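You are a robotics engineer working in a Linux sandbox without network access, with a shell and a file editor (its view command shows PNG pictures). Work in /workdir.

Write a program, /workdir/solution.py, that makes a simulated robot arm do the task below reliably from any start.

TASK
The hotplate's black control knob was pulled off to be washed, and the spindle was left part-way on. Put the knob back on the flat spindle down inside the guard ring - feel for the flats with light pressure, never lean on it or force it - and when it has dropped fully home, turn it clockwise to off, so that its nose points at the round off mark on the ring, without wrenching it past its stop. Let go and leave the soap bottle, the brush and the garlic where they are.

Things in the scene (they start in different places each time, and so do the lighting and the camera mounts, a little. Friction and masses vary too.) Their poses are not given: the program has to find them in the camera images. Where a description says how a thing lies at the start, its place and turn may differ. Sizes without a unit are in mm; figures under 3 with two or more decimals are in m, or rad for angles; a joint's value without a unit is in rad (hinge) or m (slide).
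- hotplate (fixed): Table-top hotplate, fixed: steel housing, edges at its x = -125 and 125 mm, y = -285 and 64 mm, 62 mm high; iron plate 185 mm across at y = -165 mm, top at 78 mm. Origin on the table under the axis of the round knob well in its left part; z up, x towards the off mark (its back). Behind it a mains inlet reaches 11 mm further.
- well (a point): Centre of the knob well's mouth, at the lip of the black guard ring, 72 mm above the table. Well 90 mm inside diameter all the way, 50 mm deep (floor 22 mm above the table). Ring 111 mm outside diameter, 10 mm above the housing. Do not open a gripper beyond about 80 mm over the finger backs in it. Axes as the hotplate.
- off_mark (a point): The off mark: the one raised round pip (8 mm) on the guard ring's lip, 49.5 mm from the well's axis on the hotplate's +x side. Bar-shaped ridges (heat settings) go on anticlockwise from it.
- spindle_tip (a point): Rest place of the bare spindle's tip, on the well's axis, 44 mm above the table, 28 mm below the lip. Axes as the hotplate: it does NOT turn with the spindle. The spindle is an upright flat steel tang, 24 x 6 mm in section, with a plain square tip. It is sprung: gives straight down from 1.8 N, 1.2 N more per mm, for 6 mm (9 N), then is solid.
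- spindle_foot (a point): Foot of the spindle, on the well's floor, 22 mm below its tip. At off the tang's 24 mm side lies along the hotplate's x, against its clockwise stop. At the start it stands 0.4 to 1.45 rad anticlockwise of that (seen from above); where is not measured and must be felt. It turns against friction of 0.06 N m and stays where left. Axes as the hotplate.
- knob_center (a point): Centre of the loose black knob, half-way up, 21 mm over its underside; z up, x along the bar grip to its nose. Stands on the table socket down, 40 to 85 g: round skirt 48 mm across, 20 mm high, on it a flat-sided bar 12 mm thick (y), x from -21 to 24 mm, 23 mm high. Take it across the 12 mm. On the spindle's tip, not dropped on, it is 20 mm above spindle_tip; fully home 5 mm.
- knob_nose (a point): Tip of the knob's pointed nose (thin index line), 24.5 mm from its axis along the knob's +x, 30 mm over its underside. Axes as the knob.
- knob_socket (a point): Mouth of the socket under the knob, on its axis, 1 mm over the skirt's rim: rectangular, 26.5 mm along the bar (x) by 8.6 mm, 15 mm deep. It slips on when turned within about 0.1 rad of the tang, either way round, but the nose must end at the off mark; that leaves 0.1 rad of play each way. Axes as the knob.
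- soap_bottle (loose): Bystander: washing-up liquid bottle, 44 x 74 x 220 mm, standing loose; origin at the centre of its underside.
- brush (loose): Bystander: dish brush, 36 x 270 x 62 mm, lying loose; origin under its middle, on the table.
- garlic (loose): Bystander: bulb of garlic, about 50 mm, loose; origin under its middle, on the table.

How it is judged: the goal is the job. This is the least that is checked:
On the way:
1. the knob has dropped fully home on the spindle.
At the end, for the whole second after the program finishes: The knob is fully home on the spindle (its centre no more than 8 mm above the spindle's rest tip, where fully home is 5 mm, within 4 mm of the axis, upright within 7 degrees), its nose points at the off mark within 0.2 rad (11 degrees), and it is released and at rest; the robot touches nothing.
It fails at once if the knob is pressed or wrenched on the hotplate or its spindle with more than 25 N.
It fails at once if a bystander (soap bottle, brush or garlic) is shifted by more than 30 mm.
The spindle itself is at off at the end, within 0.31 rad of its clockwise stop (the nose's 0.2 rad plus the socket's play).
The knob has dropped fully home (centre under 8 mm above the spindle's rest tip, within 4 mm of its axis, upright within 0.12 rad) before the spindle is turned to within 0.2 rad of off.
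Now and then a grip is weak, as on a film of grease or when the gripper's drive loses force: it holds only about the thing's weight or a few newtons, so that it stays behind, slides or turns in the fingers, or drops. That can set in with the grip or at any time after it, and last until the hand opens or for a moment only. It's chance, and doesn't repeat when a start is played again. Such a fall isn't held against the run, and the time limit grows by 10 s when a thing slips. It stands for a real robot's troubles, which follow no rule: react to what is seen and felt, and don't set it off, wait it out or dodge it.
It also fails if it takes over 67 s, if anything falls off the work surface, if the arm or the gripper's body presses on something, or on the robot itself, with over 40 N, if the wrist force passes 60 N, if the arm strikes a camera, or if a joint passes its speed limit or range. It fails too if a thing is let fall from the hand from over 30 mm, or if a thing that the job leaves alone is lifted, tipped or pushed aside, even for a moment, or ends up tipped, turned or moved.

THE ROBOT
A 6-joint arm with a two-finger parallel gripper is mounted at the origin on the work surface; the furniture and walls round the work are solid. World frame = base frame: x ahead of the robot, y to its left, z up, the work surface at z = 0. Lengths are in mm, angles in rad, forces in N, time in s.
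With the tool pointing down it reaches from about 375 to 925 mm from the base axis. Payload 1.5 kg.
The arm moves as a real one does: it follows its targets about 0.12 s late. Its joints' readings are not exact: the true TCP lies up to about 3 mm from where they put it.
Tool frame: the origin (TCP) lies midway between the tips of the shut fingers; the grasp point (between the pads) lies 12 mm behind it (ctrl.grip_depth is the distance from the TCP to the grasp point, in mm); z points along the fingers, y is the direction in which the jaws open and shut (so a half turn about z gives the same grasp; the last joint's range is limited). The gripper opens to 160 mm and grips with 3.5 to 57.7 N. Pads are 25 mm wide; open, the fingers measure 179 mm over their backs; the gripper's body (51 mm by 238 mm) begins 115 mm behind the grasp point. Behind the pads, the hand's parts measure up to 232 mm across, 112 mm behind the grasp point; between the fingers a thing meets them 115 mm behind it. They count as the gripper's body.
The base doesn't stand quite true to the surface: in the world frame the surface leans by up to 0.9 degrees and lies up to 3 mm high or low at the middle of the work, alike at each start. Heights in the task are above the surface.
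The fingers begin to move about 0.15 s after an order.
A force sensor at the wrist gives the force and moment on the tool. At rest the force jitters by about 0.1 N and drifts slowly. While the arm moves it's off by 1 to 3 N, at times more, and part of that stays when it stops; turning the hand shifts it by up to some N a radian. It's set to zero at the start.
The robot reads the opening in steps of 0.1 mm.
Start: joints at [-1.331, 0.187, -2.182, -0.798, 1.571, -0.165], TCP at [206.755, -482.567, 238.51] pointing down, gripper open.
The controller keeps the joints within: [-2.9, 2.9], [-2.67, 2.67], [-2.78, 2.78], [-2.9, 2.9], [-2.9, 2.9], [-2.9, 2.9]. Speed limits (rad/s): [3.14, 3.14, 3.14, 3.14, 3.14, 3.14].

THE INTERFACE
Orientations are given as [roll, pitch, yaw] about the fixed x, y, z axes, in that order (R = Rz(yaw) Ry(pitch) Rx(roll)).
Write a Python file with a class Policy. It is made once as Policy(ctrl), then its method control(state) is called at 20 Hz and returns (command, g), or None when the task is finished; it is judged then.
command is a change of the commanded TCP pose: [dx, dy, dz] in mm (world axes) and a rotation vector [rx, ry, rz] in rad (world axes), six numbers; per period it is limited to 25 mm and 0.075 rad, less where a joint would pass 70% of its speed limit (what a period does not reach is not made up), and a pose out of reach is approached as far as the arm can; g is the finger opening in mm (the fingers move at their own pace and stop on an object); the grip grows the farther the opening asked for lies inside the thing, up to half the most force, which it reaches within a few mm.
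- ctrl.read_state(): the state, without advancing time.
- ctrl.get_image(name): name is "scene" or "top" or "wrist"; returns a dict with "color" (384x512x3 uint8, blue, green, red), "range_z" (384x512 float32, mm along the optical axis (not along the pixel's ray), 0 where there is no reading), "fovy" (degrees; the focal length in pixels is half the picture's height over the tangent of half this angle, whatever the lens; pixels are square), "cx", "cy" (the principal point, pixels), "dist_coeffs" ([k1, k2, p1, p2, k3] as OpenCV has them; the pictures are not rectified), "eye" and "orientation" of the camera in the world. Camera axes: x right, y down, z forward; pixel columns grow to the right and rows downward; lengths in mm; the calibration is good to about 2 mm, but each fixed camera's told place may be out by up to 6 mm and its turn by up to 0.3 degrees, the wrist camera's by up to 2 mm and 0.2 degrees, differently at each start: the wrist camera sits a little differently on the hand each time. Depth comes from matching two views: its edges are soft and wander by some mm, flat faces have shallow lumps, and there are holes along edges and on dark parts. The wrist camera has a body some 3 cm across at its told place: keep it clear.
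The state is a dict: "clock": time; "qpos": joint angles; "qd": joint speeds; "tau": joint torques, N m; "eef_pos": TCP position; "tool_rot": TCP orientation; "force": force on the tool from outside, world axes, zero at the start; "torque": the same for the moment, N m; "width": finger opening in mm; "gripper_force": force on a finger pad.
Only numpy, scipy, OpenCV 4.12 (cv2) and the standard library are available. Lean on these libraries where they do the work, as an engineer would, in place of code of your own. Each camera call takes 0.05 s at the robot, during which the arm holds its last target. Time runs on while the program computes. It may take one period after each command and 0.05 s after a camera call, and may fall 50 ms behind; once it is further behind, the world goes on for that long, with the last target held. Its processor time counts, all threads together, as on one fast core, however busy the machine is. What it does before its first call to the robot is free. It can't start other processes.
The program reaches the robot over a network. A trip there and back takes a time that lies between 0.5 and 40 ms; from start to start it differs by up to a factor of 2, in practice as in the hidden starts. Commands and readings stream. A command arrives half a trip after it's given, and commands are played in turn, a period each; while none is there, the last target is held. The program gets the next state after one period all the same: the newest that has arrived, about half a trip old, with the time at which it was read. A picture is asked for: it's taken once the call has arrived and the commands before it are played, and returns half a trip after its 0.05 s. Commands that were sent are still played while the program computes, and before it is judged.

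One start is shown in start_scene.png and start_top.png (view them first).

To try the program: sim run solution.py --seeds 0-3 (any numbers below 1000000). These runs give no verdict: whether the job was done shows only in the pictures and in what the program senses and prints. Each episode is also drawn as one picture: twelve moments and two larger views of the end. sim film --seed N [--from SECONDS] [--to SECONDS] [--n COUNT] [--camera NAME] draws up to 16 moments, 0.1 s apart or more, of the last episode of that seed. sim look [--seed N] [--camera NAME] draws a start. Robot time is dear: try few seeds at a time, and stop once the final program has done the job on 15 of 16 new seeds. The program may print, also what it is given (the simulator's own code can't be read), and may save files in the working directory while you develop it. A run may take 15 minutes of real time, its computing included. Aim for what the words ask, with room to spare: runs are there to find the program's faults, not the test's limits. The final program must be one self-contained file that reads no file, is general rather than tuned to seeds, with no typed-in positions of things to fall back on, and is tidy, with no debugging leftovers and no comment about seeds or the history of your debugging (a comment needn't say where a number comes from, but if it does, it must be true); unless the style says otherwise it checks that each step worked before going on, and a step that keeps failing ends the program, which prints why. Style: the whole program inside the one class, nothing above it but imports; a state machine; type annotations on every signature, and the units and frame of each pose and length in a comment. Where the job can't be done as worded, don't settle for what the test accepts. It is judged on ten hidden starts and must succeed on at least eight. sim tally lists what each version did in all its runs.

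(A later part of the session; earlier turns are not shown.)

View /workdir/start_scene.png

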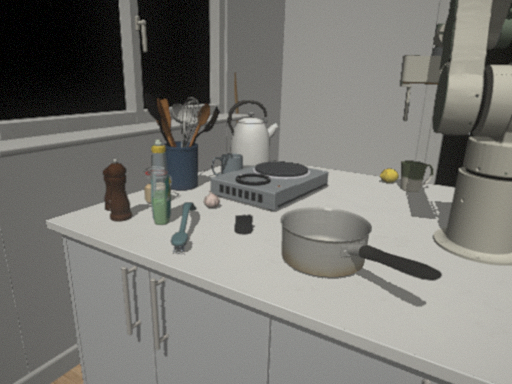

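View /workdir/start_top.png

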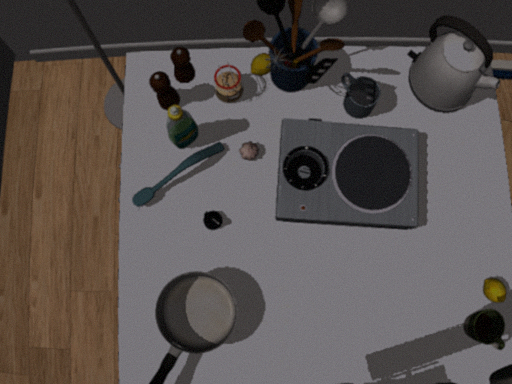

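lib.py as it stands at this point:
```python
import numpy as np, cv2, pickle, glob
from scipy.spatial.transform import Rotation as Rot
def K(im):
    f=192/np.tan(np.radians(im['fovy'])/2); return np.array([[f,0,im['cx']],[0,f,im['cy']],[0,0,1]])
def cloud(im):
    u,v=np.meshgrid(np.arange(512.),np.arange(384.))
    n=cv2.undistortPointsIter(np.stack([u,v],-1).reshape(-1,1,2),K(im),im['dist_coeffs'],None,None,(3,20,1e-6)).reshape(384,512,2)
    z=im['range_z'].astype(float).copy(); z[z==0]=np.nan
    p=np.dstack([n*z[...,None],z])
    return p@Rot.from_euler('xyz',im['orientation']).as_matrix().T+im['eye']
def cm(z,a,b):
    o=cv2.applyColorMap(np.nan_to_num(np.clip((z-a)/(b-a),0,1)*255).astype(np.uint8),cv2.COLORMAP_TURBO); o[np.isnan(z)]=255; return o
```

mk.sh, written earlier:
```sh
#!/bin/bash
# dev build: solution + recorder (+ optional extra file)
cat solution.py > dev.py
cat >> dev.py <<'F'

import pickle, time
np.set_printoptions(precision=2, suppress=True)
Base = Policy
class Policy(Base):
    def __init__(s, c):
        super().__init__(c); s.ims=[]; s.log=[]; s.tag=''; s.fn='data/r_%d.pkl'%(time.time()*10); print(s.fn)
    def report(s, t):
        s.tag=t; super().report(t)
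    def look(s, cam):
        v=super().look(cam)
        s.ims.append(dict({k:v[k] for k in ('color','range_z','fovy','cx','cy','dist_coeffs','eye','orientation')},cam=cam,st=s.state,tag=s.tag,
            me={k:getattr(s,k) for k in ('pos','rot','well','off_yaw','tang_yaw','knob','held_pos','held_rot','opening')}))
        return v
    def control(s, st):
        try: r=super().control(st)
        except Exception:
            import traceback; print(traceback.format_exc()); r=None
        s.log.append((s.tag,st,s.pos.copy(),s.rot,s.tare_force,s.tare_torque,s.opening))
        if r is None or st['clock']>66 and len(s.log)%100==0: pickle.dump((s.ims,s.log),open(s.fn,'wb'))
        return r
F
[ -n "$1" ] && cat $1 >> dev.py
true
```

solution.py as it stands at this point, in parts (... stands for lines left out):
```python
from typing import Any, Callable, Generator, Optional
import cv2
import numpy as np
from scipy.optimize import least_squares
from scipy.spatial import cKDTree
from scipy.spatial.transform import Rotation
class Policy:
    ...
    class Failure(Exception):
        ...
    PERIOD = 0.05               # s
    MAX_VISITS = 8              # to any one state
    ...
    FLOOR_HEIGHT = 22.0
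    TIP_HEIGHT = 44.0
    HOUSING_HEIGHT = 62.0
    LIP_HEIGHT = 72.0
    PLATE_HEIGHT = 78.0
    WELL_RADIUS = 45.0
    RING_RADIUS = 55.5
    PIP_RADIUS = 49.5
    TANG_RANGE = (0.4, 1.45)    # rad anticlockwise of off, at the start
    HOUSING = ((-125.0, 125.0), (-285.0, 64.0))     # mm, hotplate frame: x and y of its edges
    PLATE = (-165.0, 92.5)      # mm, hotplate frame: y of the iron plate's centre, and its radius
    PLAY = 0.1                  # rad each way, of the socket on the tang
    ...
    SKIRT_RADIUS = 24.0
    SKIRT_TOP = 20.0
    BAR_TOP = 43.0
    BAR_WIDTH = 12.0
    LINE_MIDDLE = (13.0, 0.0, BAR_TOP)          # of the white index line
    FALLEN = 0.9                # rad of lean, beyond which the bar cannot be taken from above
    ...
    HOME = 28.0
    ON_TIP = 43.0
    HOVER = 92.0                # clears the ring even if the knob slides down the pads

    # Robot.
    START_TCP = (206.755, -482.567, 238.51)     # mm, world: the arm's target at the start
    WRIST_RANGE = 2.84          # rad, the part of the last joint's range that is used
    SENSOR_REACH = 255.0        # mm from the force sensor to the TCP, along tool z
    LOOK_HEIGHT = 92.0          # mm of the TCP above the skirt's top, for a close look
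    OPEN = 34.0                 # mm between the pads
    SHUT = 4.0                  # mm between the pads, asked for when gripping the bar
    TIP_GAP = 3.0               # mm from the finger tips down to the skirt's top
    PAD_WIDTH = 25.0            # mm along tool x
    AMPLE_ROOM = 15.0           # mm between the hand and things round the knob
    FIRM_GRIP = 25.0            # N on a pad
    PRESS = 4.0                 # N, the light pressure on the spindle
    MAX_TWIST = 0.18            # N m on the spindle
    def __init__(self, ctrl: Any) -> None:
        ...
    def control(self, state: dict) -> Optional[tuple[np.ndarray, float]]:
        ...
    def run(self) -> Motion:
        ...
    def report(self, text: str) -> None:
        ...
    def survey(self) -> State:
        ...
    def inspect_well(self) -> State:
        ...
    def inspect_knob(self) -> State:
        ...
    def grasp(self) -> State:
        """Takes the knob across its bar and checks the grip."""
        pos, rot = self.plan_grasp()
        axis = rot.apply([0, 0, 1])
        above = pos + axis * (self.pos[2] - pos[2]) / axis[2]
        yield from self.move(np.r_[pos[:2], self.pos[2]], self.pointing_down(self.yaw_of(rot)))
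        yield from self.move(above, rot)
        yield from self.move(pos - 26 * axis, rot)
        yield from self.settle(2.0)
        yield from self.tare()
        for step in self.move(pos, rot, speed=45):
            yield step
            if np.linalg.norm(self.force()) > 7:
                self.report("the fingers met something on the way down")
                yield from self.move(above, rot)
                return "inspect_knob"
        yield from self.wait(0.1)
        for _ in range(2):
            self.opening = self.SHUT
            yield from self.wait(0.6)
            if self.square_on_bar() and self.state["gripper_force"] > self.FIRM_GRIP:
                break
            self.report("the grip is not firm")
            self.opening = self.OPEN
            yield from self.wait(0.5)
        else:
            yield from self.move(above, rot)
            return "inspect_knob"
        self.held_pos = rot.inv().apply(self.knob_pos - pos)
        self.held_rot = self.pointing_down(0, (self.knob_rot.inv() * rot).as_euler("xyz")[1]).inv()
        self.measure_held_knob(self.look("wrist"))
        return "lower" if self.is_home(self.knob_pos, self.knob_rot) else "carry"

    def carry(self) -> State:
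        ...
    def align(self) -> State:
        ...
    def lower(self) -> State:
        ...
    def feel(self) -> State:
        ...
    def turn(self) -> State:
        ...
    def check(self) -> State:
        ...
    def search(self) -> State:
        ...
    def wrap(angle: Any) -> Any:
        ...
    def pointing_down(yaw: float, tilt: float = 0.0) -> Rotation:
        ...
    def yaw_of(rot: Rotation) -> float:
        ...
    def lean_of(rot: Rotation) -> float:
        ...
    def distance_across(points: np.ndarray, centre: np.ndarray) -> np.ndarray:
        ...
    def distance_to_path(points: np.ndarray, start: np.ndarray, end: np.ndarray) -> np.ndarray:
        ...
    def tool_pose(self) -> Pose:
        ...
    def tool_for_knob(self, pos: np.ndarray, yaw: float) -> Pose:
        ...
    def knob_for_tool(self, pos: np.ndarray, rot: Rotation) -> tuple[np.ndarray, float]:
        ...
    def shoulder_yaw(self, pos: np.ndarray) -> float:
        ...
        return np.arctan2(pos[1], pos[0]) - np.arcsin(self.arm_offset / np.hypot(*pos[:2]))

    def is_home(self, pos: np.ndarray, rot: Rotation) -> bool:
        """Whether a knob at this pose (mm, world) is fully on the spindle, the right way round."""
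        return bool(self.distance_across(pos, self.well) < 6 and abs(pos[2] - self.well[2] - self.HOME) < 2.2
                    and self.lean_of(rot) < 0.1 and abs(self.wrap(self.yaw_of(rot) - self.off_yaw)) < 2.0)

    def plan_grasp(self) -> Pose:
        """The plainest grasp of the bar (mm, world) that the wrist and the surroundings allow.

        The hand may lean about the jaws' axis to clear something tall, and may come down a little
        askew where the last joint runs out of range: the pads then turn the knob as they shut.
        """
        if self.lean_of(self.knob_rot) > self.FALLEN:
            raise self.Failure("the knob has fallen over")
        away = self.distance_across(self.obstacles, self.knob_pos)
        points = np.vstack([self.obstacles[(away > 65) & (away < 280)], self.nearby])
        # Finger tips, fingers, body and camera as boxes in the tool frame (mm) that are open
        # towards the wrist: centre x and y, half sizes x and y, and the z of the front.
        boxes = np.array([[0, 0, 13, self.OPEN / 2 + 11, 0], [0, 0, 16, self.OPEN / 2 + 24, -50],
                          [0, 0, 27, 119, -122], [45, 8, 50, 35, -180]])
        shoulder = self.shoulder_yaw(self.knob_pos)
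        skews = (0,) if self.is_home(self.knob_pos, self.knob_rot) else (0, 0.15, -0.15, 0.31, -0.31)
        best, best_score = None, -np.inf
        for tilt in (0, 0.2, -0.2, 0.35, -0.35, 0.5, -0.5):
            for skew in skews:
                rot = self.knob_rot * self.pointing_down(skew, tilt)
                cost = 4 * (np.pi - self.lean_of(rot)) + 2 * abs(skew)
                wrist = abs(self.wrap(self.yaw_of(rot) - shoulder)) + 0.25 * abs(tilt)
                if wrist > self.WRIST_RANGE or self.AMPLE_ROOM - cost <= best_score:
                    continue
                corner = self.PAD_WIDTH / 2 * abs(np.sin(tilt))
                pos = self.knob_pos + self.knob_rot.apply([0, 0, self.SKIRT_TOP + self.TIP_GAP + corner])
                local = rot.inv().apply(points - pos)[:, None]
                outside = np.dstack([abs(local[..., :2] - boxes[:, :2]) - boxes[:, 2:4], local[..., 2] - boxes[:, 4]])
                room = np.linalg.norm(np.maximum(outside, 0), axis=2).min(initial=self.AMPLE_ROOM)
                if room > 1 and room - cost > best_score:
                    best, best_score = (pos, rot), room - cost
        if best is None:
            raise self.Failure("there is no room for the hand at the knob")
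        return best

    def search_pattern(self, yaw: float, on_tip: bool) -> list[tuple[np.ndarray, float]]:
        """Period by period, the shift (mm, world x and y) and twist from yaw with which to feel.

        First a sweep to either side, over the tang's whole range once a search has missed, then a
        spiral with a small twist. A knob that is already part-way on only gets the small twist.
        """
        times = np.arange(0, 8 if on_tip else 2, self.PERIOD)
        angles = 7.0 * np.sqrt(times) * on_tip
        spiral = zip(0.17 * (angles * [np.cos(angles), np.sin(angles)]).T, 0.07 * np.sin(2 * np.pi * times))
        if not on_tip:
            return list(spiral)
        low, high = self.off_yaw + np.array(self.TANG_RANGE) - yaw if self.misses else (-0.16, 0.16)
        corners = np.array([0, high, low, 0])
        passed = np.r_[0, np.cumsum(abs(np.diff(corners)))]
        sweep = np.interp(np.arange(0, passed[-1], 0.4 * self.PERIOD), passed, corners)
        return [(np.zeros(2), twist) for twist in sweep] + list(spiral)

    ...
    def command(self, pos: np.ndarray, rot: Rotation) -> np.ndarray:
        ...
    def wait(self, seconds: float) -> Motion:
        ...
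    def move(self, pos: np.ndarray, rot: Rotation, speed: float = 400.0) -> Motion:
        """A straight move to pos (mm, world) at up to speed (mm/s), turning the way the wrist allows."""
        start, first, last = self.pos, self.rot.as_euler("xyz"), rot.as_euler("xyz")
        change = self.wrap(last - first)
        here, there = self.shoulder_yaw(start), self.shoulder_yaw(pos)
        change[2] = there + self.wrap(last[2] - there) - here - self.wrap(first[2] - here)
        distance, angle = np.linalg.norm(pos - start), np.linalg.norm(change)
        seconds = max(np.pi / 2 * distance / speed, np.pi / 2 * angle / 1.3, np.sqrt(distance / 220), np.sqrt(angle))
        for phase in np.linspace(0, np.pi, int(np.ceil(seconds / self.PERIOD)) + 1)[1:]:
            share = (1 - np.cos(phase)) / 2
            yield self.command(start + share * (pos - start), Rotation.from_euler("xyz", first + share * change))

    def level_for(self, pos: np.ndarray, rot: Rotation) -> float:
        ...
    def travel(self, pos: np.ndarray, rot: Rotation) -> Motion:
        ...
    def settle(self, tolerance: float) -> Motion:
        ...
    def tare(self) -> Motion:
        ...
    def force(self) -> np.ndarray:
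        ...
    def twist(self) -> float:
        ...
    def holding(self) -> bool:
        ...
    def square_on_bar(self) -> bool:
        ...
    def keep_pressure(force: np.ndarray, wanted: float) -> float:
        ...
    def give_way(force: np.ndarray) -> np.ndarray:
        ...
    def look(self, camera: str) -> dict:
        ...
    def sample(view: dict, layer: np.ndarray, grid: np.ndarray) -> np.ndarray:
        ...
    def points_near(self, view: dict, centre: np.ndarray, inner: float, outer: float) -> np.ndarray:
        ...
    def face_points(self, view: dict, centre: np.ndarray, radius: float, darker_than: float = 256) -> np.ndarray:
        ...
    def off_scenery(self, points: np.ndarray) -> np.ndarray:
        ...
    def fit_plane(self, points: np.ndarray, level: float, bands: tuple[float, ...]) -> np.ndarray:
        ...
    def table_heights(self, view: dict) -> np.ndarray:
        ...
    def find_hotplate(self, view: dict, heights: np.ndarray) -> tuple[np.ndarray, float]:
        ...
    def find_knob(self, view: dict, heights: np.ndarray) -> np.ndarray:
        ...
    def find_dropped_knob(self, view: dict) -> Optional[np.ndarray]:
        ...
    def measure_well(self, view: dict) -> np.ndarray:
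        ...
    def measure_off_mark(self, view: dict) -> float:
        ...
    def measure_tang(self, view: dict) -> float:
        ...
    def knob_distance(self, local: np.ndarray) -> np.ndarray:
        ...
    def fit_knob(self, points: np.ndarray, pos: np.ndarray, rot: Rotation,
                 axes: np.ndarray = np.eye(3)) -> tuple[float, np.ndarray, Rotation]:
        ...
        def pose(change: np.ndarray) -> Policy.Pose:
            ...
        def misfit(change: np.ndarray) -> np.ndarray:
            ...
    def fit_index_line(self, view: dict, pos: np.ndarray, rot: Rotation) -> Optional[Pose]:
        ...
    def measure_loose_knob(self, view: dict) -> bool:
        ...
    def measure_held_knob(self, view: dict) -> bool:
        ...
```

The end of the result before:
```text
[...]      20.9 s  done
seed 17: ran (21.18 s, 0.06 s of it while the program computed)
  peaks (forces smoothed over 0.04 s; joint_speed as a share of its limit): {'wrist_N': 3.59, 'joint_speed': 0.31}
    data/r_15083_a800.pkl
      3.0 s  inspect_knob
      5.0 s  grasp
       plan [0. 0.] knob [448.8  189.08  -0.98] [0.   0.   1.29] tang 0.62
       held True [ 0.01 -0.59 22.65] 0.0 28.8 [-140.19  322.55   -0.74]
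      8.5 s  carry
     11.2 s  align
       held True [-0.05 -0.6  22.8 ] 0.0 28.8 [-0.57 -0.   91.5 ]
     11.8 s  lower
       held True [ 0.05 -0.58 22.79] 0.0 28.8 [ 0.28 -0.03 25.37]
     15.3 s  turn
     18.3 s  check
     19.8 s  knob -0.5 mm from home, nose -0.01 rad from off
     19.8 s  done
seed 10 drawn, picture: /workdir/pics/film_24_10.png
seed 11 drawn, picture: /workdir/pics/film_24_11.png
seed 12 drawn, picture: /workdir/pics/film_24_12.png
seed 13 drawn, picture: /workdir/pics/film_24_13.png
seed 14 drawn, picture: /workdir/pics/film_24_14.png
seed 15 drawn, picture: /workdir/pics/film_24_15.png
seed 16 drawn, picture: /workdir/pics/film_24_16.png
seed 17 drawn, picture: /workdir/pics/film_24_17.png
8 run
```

```bash
cd /workdir; python3 - <<'E'
s=open('solution.py').read()
a='''        seconds = max(np.pi / 2 * distance / speed, np.pi / 2 * angle / 1.3, np.sqrt(distance / 220), np.sqrt(angle))
'''
b='''        wrist = abs(change[2] - (there - here))
        at_full_speed = max(distance / speed, angle / 1.3, wrist / 1.6)
        seconds = max(np.pi / 2 * at_full_speed, np.sqrt(distance / 220), np.sqrt(angle))
'''
assert a in s
open('solution.py','w').write(s.replace(a,b))
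E
t(){ printf '%s\n' "Rec=Policy" "class Policy(Rec):" "$2" > x.txt; ./mk.sh x.txt; cp dev.py inj.py; sim run inj.py --seeds $1 | grep -v -e survey -e inspect_well -e printed; }
t 18 "    def measure_tang(s,v):
        y=super().measure_tang(v); print('true',y-s.off_yaw); return y+(0.4 if y-s.off_yaw<0.9 else -0.4)"
t 19 "    def measure_well(s,v): return super().measure_well(v)+[1.8,-2.0,0]"
t 3 "    WRIST_RANGE=2.42
    w=0
    def control(s,st):
        r=super().control(st)
        if s.tag=='lower' and s.w==0 and st['eef_pos'][2]<75: s.w=1
        if s.w==1 and s.opening>20: s.w=2
        return r if r is None or s.w!=1 else (r[0],11.6)"
t 20 "    n=0
    def align(s):
        s.n+=1
        if s.n==1:
            yield from s.move(s.pos+s.rot.apply([3,13,0]),s.rot); yield from s.wait(.3)
            s.opening=12.8; yield from s.wait(.4); s.opening=s.SHUT; yield from s.wait(.3); return 'search'
        return (yield from super().align())"; ./mk.sh
```

```text
seed 18: ran (38.89 s, 0.05 s of it while the program computed)
  peaks (forces smoothed over 0.04 s; joint_speed as a share of its limit): {'wrist_N': 5.55, 'joint_speed': 0.35}
    data/r_15159_96c5.pkl
    true 1.43751956977113
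      3.1 s  inspect_knob
      5.2 s  grasp
       plan [0. 0.] knob [512.8  290.16  -1.71] [0.   0.   1.22] tang 1.04
      8.7 s  the grip is not firm
       held True [-0.17 -0.   22.86] 0.0 28.8 [-100.37  325.58   -1.3 ]
      9.8 s  carry
     12.5 s  align
       held True [-0.13  0.02 22.77] 0.0 28.8 [-0.48  0.47 91.83]
     13.1 s  lower
       held True [-0.01  0.01 22.81] 0.0 28.9 [ 0.6  -0.04 39.95]
     15.5 s  feel
     25.2 s  carry
     26.5 s  align
       held True [-0.28  0.   22.84] 0.0 28.8 [-0.61 -0.03 91.43]
     27.1 s  lower
       held True [-0.13  0.01 22.82] 0.0 28.9 [ 0.64  0.   40.01]
     29.4 s  feel
     30.4 s  lower
       held True [ 0.09  0.02 22.77] 0.0 28.9 [ 0.66 -0.02 25.5 ]
     31.9 s  turn
     36.0 s  check
     37.5 s  knob -0.6 mm from home, nose -0.02 rad from off
     37.5 s  done
seed 18 drawn, picture: /workdir/pics/film_25_18.png
1 run
seed 19: ran (25.23 s, 0.05 s of it while the program computed)
  peaks (forces smoothed over 0.04 s; joint_speed as a share of its limit): {'wrist_N': 5.58, 'joint_speed': 0.28}
    data/r_15212_7f6a.pkl
      3.2 s  inspect_knob
      5.4 s  grasp
       plan [0. 0.] knob [491.7  400.73  -3.15] [0.   0.   1.05] tang 0.75
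       held True [-0.94 -1.32 23.21] 0.0 28.8 [-70.89 378.48  -1.85]
      8.8 s  carry
     11.4 s  align
       held True [-0.75 -1.3  23.13] 0.0 28.8 [-0.22  0.14 91.61]
     12.0 s  lower
       held True [-0.73 -1.29 23.07] 0.0 28.8 [ 0.53 -0.04 40.08]
     14.3 s  feel
     17.9 s  lower
       held True [-0.69 -1.3  23.2 ] 0.0 28.9 [-1.57  0.71 25.14]
     19.3 s  turn
     22.4 s  check
     23.8 s  knob -0.5 mm from home, nose -0.02 rad from off
     23.8 s  done
seed 19 drawn, picture: /workdir/pics/film_26_19.png
1 run
seed 3: ran (23.78 s)
  peaks (forces smoothed over 0.04 s; joint_speed as a share of its limit): {'wrist_N': 3.25, 'joint_speed': 0.4}
    data/r_15258_9491.pkl
      3.3 s  inspect_knob
      5.2 s  grasp
       plan [ 0.   -0.31] knob [435.21 303.48  -1.55] [ 0.    0.   -3.12] tang 0.5
       held True [-0.92 -0.33 23.25] 0.0 28.8 [-120.86  370.67   -1.29]
     10.2 s  carry
     14.0 s  align
       held True [-0.84 -0.3  23.14] 0.0 28.8 [-0.06 -0.21 91.75]
     14.6 s  lower
       held True [-0.94 -0.33 23.33] 0.0 14.2 [ 0.04 -0.14 25.37]
     18.2 s  turn
     21.0 s  check
     22.4 s  knob -0.5 mm from home, nose -0.02 rad from off
     22.4 s  done
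seed 3 drawn, picture: /workdir/pics/film_27_3.png
1 run
seed 20: ran (23.37 s, 0.15 s of it while the program computed)
  peaks (forces smoothed over 0.04 s; joint_speed as a share of its limit): {'wrist_N': 2.35, 'joint_speed': 0.5}
    data/r_15298_b3c2.pkl
      3.3 s  inspect_knob
      5.3 s  grasp
       plan [0.   0.31] knob [472.11 275.58  -2.15] [ 0.    0.   -2.68] tang 0.85
     12.0 s  the grip is not firm
       held True [-2.56 -0.32 22.82] 0.0 28.8 [-101.19  393.48   -1.34]
     13.1 s  carry
     18.4 s  align
     19.6 s  search
     20.9 s  inspect_knob
     21.9 s  grasp
     21.9 s  gave up in grasp: there is no room for the hand at the knob
seed 20 drawn, picture: /workdir/pics/film_28_20.png
1 run
```

```bash
cd /workdir; cat > t5.py <<'E'
import sys
from lib import *
from solution import Policy
np.set_printoptions(precision=2,suppress=True,linewidth=200)
class C:
    def get_image(s,n): return s.im
ims,l=pickle.load(open(sys.argv[1],'rb')); c=C(); p=Policy(c); im=ims[-1]
c.im=im; p.state=im['st']; p.__dict__.update(im['me']); v=p.look('wrist')
print(p.measure_loose_knob(v),p.knob_pos-p.well,p.knob_rot.as_euler('xyz'),p.lean_of(p.knob_rot),p.knob_rot.apply(p.LINE_MIDDLE)+p.knob_pos-p.well)
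z=lambda a:cv2.resize(a[130:290,155:315],(480,480),interpolation=cv2.INTER_NEAREST)
gm=lambda a:(255*(a/255.)**.55).astype(np.uint8)
cv2.imwrite('m.png',np.hstack([z(gm(im['color'])),z(cm(cloud(im)[...,2],15,90))]))
E
python3 t5.py data/r_15298_b3c2.pkl; python3 plot.py data/r_15298_b3c2.pkl 9 15 data/r_15159_96c5.pkl 6.5 11
```

View /workdir/m.png

View /workdir/p.png

```text
True [ 8.13 -7.7  25.41] [0.17 0.   0.86] 0.1718521839095647 [22.24 -2.57 67.75]
```

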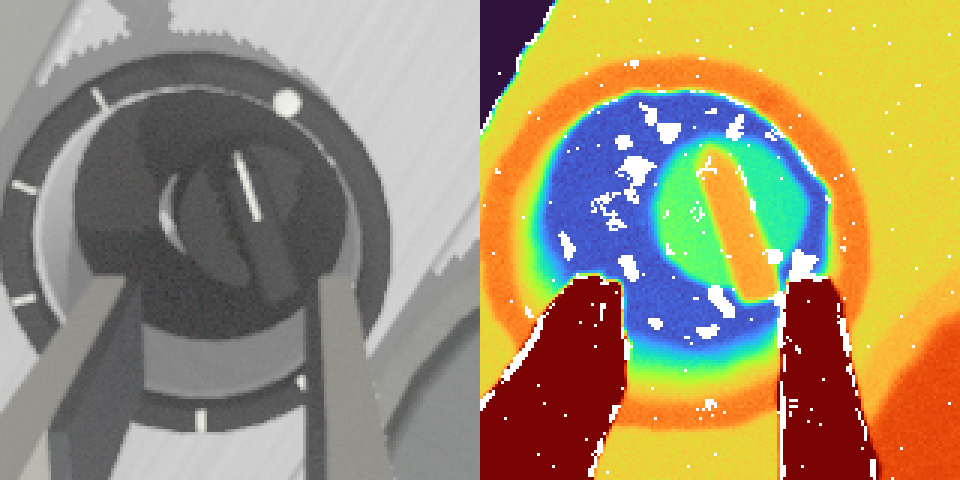

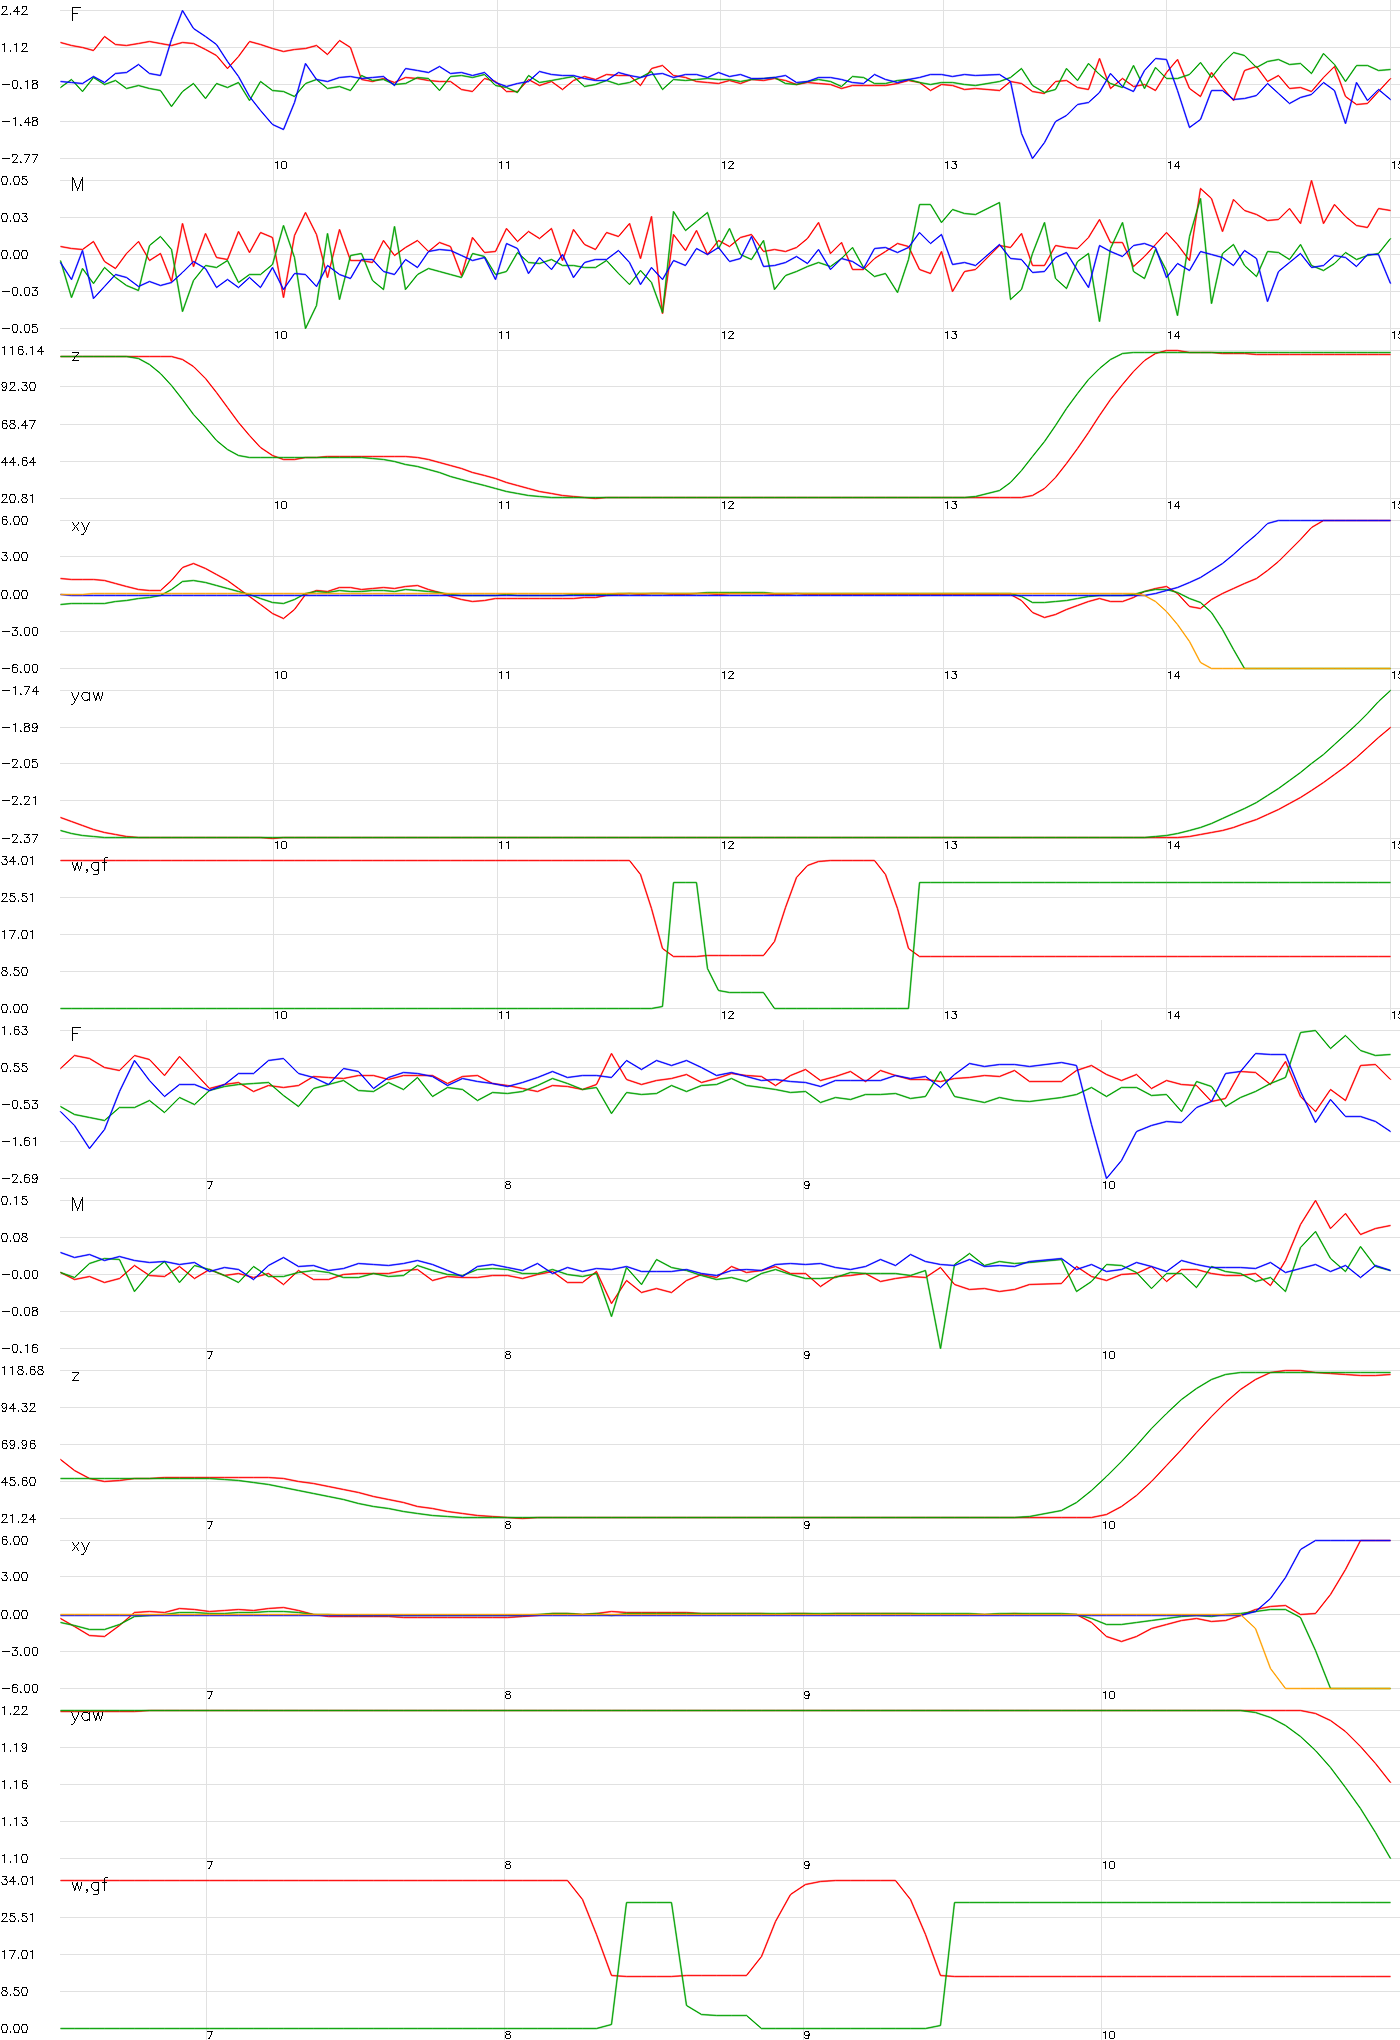

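```bash
cd /workdir; python3 - <<'E'
s=open('solution.py').read()
def rep(a,b):
    global s
    assert s.count(a)==1,a
    s=s.replace(a,b)
a=s.index("    def plan_grasp"); b=s.index("    def search_pattern")
s=s[:a]+'''    def plan_grasp(self) -> tuple[np.ndarray, Rotation, float]:
        """The plainest grasp of the bar that there is room for: tool pose (mm, world) and opening (mm).

        The hand may lean about the jaws' axis to clear something tall, and may open less beside a
        wall. Where the last joint runs out of range it comes down a little askew, and the pads turn
        the knob as they shut; never in the well, where that would load the spindle.
        """
        if self.lean_of(self.knob_rot) > self.FALLEN:
            raise self.Failure("the knob has fallen over")
        away = self.distance_across(self.obstacles, self.knob_pos)
        points = np.vstack([self.obstacles[(away > 65) & (away < 280)], self.nearby])
        shoulder = self.shoulder_yaw(self.knob_pos)
        in_well = self.distance_across(self.knob_pos, self.well) < self.WELL_RADIUS
        tilts = (0, 0.2, -0.2, 0.35, -0.35, 0.5, -0.5)
        skews = (0,) if in_well else (0, 0.15, -0.15, 0.31, -0.31)
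        options = [(tilt, skew, self.OPEN) for tilt in tilts for skew in skews]
        best, best_score = None, -np.inf
        for tilt, skew, opening in options + [(tilt, 0, self.NARROW) for tilt in tilts]:
            rot = self.knob_rot * self.pointing_down(skew, tilt)
            cost = 6 * (np.pi - self.lean_of(rot)) + 2 * abs(skew) + 0.4 * (self.OPEN - opening)
            wrist = abs(self.wrap(self.yaw_of(rot) - shoulder)) + 0.25 * abs(tilt)
            if wrist > self.WRIST_RANGE or self.AMPLE_ROOM - cost <= best_score:
                continue
            corner = self.PAD_WIDTH / 2 * abs(np.sin(tilt))
            pos = self.knob_pos + self.knob_rot.apply([0, 0, self.SKIRT_TOP + self.TIP_GAP + corner])
            room = self.room_for_hand(rot.inv().apply(points - pos), opening)
            if room > 0.5 and room - cost > best_score:
                best, best_score = (pos, rot, opening), room - cost
        if best is None:
            raise self.Failure("there is no room for the hand at the knob")
        return best

    def room_for_hand(self, points: np.ndarray, opening: float) -> float:
        """The gap (mm, up to ample) between points (mm, tool frame) and the hand and its way in."""
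        # Finger tips, fingers, body and camera as boxes in the tool frame (mm) that are open
        # towards the wrist: centre x and y, half sizes x and y, and the z of the front.
        boxes = np.array([[0, 0, 13, opening / 2 + 11, 0], [0, 0, 16, opening / 2 + 24, -50],
                          [0, 0, 27, 119, -122], [45, 8, 50, 35, -180]])
        outside = np.dstack([abs(points[:, None, :2] - boxes[:, :2]) - boxes[:, 2:4], points[:, 2:] - boxes[:, 4]])
        return float(np.linalg.norm(np.maximum(outside, 0), axis=2).min(initial=self.AMPLE_ROOM))

'''+s[b:]
rep("        pos, rot = self.plan_grasp()\n","        pos, rot, opening = self.plan_grasp()\n        self.opening = opening\n")
rep('''            self.report("the grip is not firm")
            self.opening = self.OPEN
''','''            self.report("the grip is not firm")
            self.opening = opening
''')
rep("    SHUT = 4.0 ","    NARROW = 20.0               # mm between the pads where room is short\n    SHUT = 4.0 ")
open('solution.py','w').write(s)
m=open('mk.sh').read()
m=m.replace("p,r=super().plan_grasp(); print('   plan',","p,r,o=super().plan_grasp(); print('   plan',o,").replace("return p,r\n","return p,r,o\n")
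open('mk.sh','w').write(m)
E
t(){ printf '%s\n' "Rec=Policy" "class Policy(Rec):" "$2" > x.txt; ./mk.sh x.txt; cp dev.py inj.py; sim run inj.py --seeds $1 | grep -v -e survey -e inspect_well -e printed; }
D="    n=0
    def align(s):
        s.n+=1
        if s.n==1:
            yield from s.move(s.pos+s.rot.apply(OFF),s.rot); yield from s.wait(.3)
            s.opening=12.8; yield from s.wait(.4); s.opening=s.SHUT; yield from s.wait(.3); return 'search'
        return (yield from super().align())"
t 20 "${D/OFF/[3,13,0]}"
t 21 "${D/OFF/[9,2,0]}"
t 22 "${D/OFF/[-95,0,0]}"
t 23 "    w=0
    def control(s,st):
        r=super().control(st)
        if s.tag=='turn' and s.w==0: s.w=1
        if s.w==1 and s.opening>19: s.w=2
        return r if r is None or s.w!=1 else (r[0],12.3)"; ./mk.sh
```

```text
seed 20: ran (36.42 s, 0.1 s of it while the program computed)
  peaks (forces smoothed over 0.04 s; joint_speed as a share of its limit): {'wrist_N': 6.19, 'joint_speed': 0.5}
    data/r_15386_2bda.pkl
      3.3 s  inspect_knob
      5.3 s  grasp
       plan 34.0 [0.   0.31] knob [472.11 275.58  -2.15] [ 0.    0.   -2.68] tang 0.85
       held True [-2.31 -0.3  22.78] 0.0 28.8 [-101.33  393.36   -1.21]
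     12.0 s  carry
     17.3 s  align
     18.6 s  search
     19.9 s  inspect_knob
     20.8 s  grasp
       plan 20.0 [0. 0.] knob [ 583.57 -124.03   24.93] [0.17 0.01 0.85] tang 0.85
       held True [ 0.14 -0.26 22.81] 0.0 28.8 [ 8.23 -7.55 25.89]
     24.6 s  carry
     26.0 s  align
       held True [-0.04 -0.24 22.72] 0.0 28.8 [-0.16  0.12 91.99]
     26.6 s  lower
       held True [-0.06 -0.35 22.76] 0.0 28.8 [ 0.21 -0.13 25.78]
     30.2 s  turn
     33.6 s  check
     35.0 s  knob -0.6 mm from home, nose -0.02 rad from off
     35.0 s  done
seed 20 drawn, picture: /workdir/pics/film_29_20.png
1 run
seed 21: ran (30.63 s, 0.07 s of it while the program computed)
  peaks (forces smoothed over 0.04 s; joint_speed as a share of its limit): {'wrist_N': 5.87, 'joint_speed': 0.69}
    data/r_15447_5f4b.pkl
      3.3 s  inspect_knob
      4.9 s  grasp
       plan 34.0 [0. 0.] knob [473.37 201.91  -1.96] [0.   0.   0.91] tang 1.05
       held True [-0.31 -0.23 22.93] 0.0 28.8 [-85.46 162.31  -0.37]
      8.1 s  carry
     10.4 s  align
     11.7 s  search
     13.0 s  inspect_knob
     13.9 s  grasp
       plan 20.0 [-0.5  0. ] knob [558.33  42.1   35.01] [0.3  0.58 0.87] tang 1.05
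       held True [-14.67  -0.16  24.58] -0.5 28.8 [-0.57  2.02 37.48]
     17.6 s  carry
     19.8 s  align
       held True [-12.95  -0.17  25.65] -0.5 28.8 [ 2.62  2.77 92.43]
     20.5 s  lower
       held True [-12.5   -0.17  25.93] -0.5 28.8 [ 0.84  0.49 25.27]
     24.1 s  turn
     27.8 s  check
     29.2 s  knob -0.8 mm from home, nose -0.02 rad from off
     29.2 s  done
seed 21 drawn, picture: /workdir/pics/film_30_21.png
1 run
seed 22: ran (35.17 s, 0.39 s of it while the program computed)
  peaks (forces smoothed over 0.04 s; joint_speed as a share of its limit): {'wrist_N': 5.36, 'joint_speed': 0.69}
    data/r_15504_96a3.pkl
      3.3 s  inspect_knob
      5.4 s  grasp
       plan 34.0 [0. 0.] knob [504.97 379.7   -3.92] [0.   0.   1.65] tang 0.84
       held True [-0.07 -0.01 23.17] 0.0 28.8 [-85.46 431.72  -1.95]
      9.0 s  carry
     12.1 s  align
     13.8 s  search
     15.2 s  inspect_knob
     16.1 s  grasp
       plan 34.0 [-0.2  0. ] knob [ 536.35 -137.97   69.59] [-0.36  0.13  1.  ] tang 0.84
       held True [-3.03 -0.13 25.38] -0.2 28.6 [-52.83 -84.18  71.38]
     20.6 s  carry
     22.5 s  align
       held True [-2.96 -0.14 25.5 ] -0.2 28.6 [ 0.42  0.5  91.79]
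     23.1 s  lower
       held True [-3.06 -0.14 25.49] -0.2 28.6 [ 0.62 -0.14 40.39]
     25.4 s  feel
     27.4 s  lower
       held True [-3.09 -0.15 25.36] -0.2 28.7 [ 0.18  0.2  25.67]
     29.0 s  turn
     32.4 s  check
     33.8 s  knob -0.6 mm from home, nose -0.01 rad from off
     33.8 s  done
seed 22 drawn, picture: /workdir/pics/film_31_22.png
1 run
seed 23: ran (21.52 s)
  peaks (forces smoothed over 0.04 s; joint_speed as a share of its limit): {'wrist_N': 3.94, 'joint_speed': 0.42}
    data/r_15572_aabe.pkl
      3.0 s  inspect_knob
      4.7 s  grasp
       plan 34.0 [0. 0.] knob [510.6  163.68  -0.12] [0.   0.   0.37] tang 1.08
       held True [-0.06 -0.07 23.26] 0.0 28.8 [-63.51 263.96  -1.29]
      8.1 s  carry
     10.7 s  align
       held True [-0.01 -0.05 23.19] 0.0 28.8 [-0.34  0.34 91.9 ]
     11.3 s  lower
       held True [ 0.03 -0.07 23.24] 0.0 28.8 [ 0.26 -0.06 24.91]
     14.9 s  turn
     18.6 s  check
     20.2 s  knob -0.6 mm from home, nose -0.02 rad from off
     20.2 s  done
seed 23 drawn, picture: /workdir/pics/film_32_23.png
1 run
```

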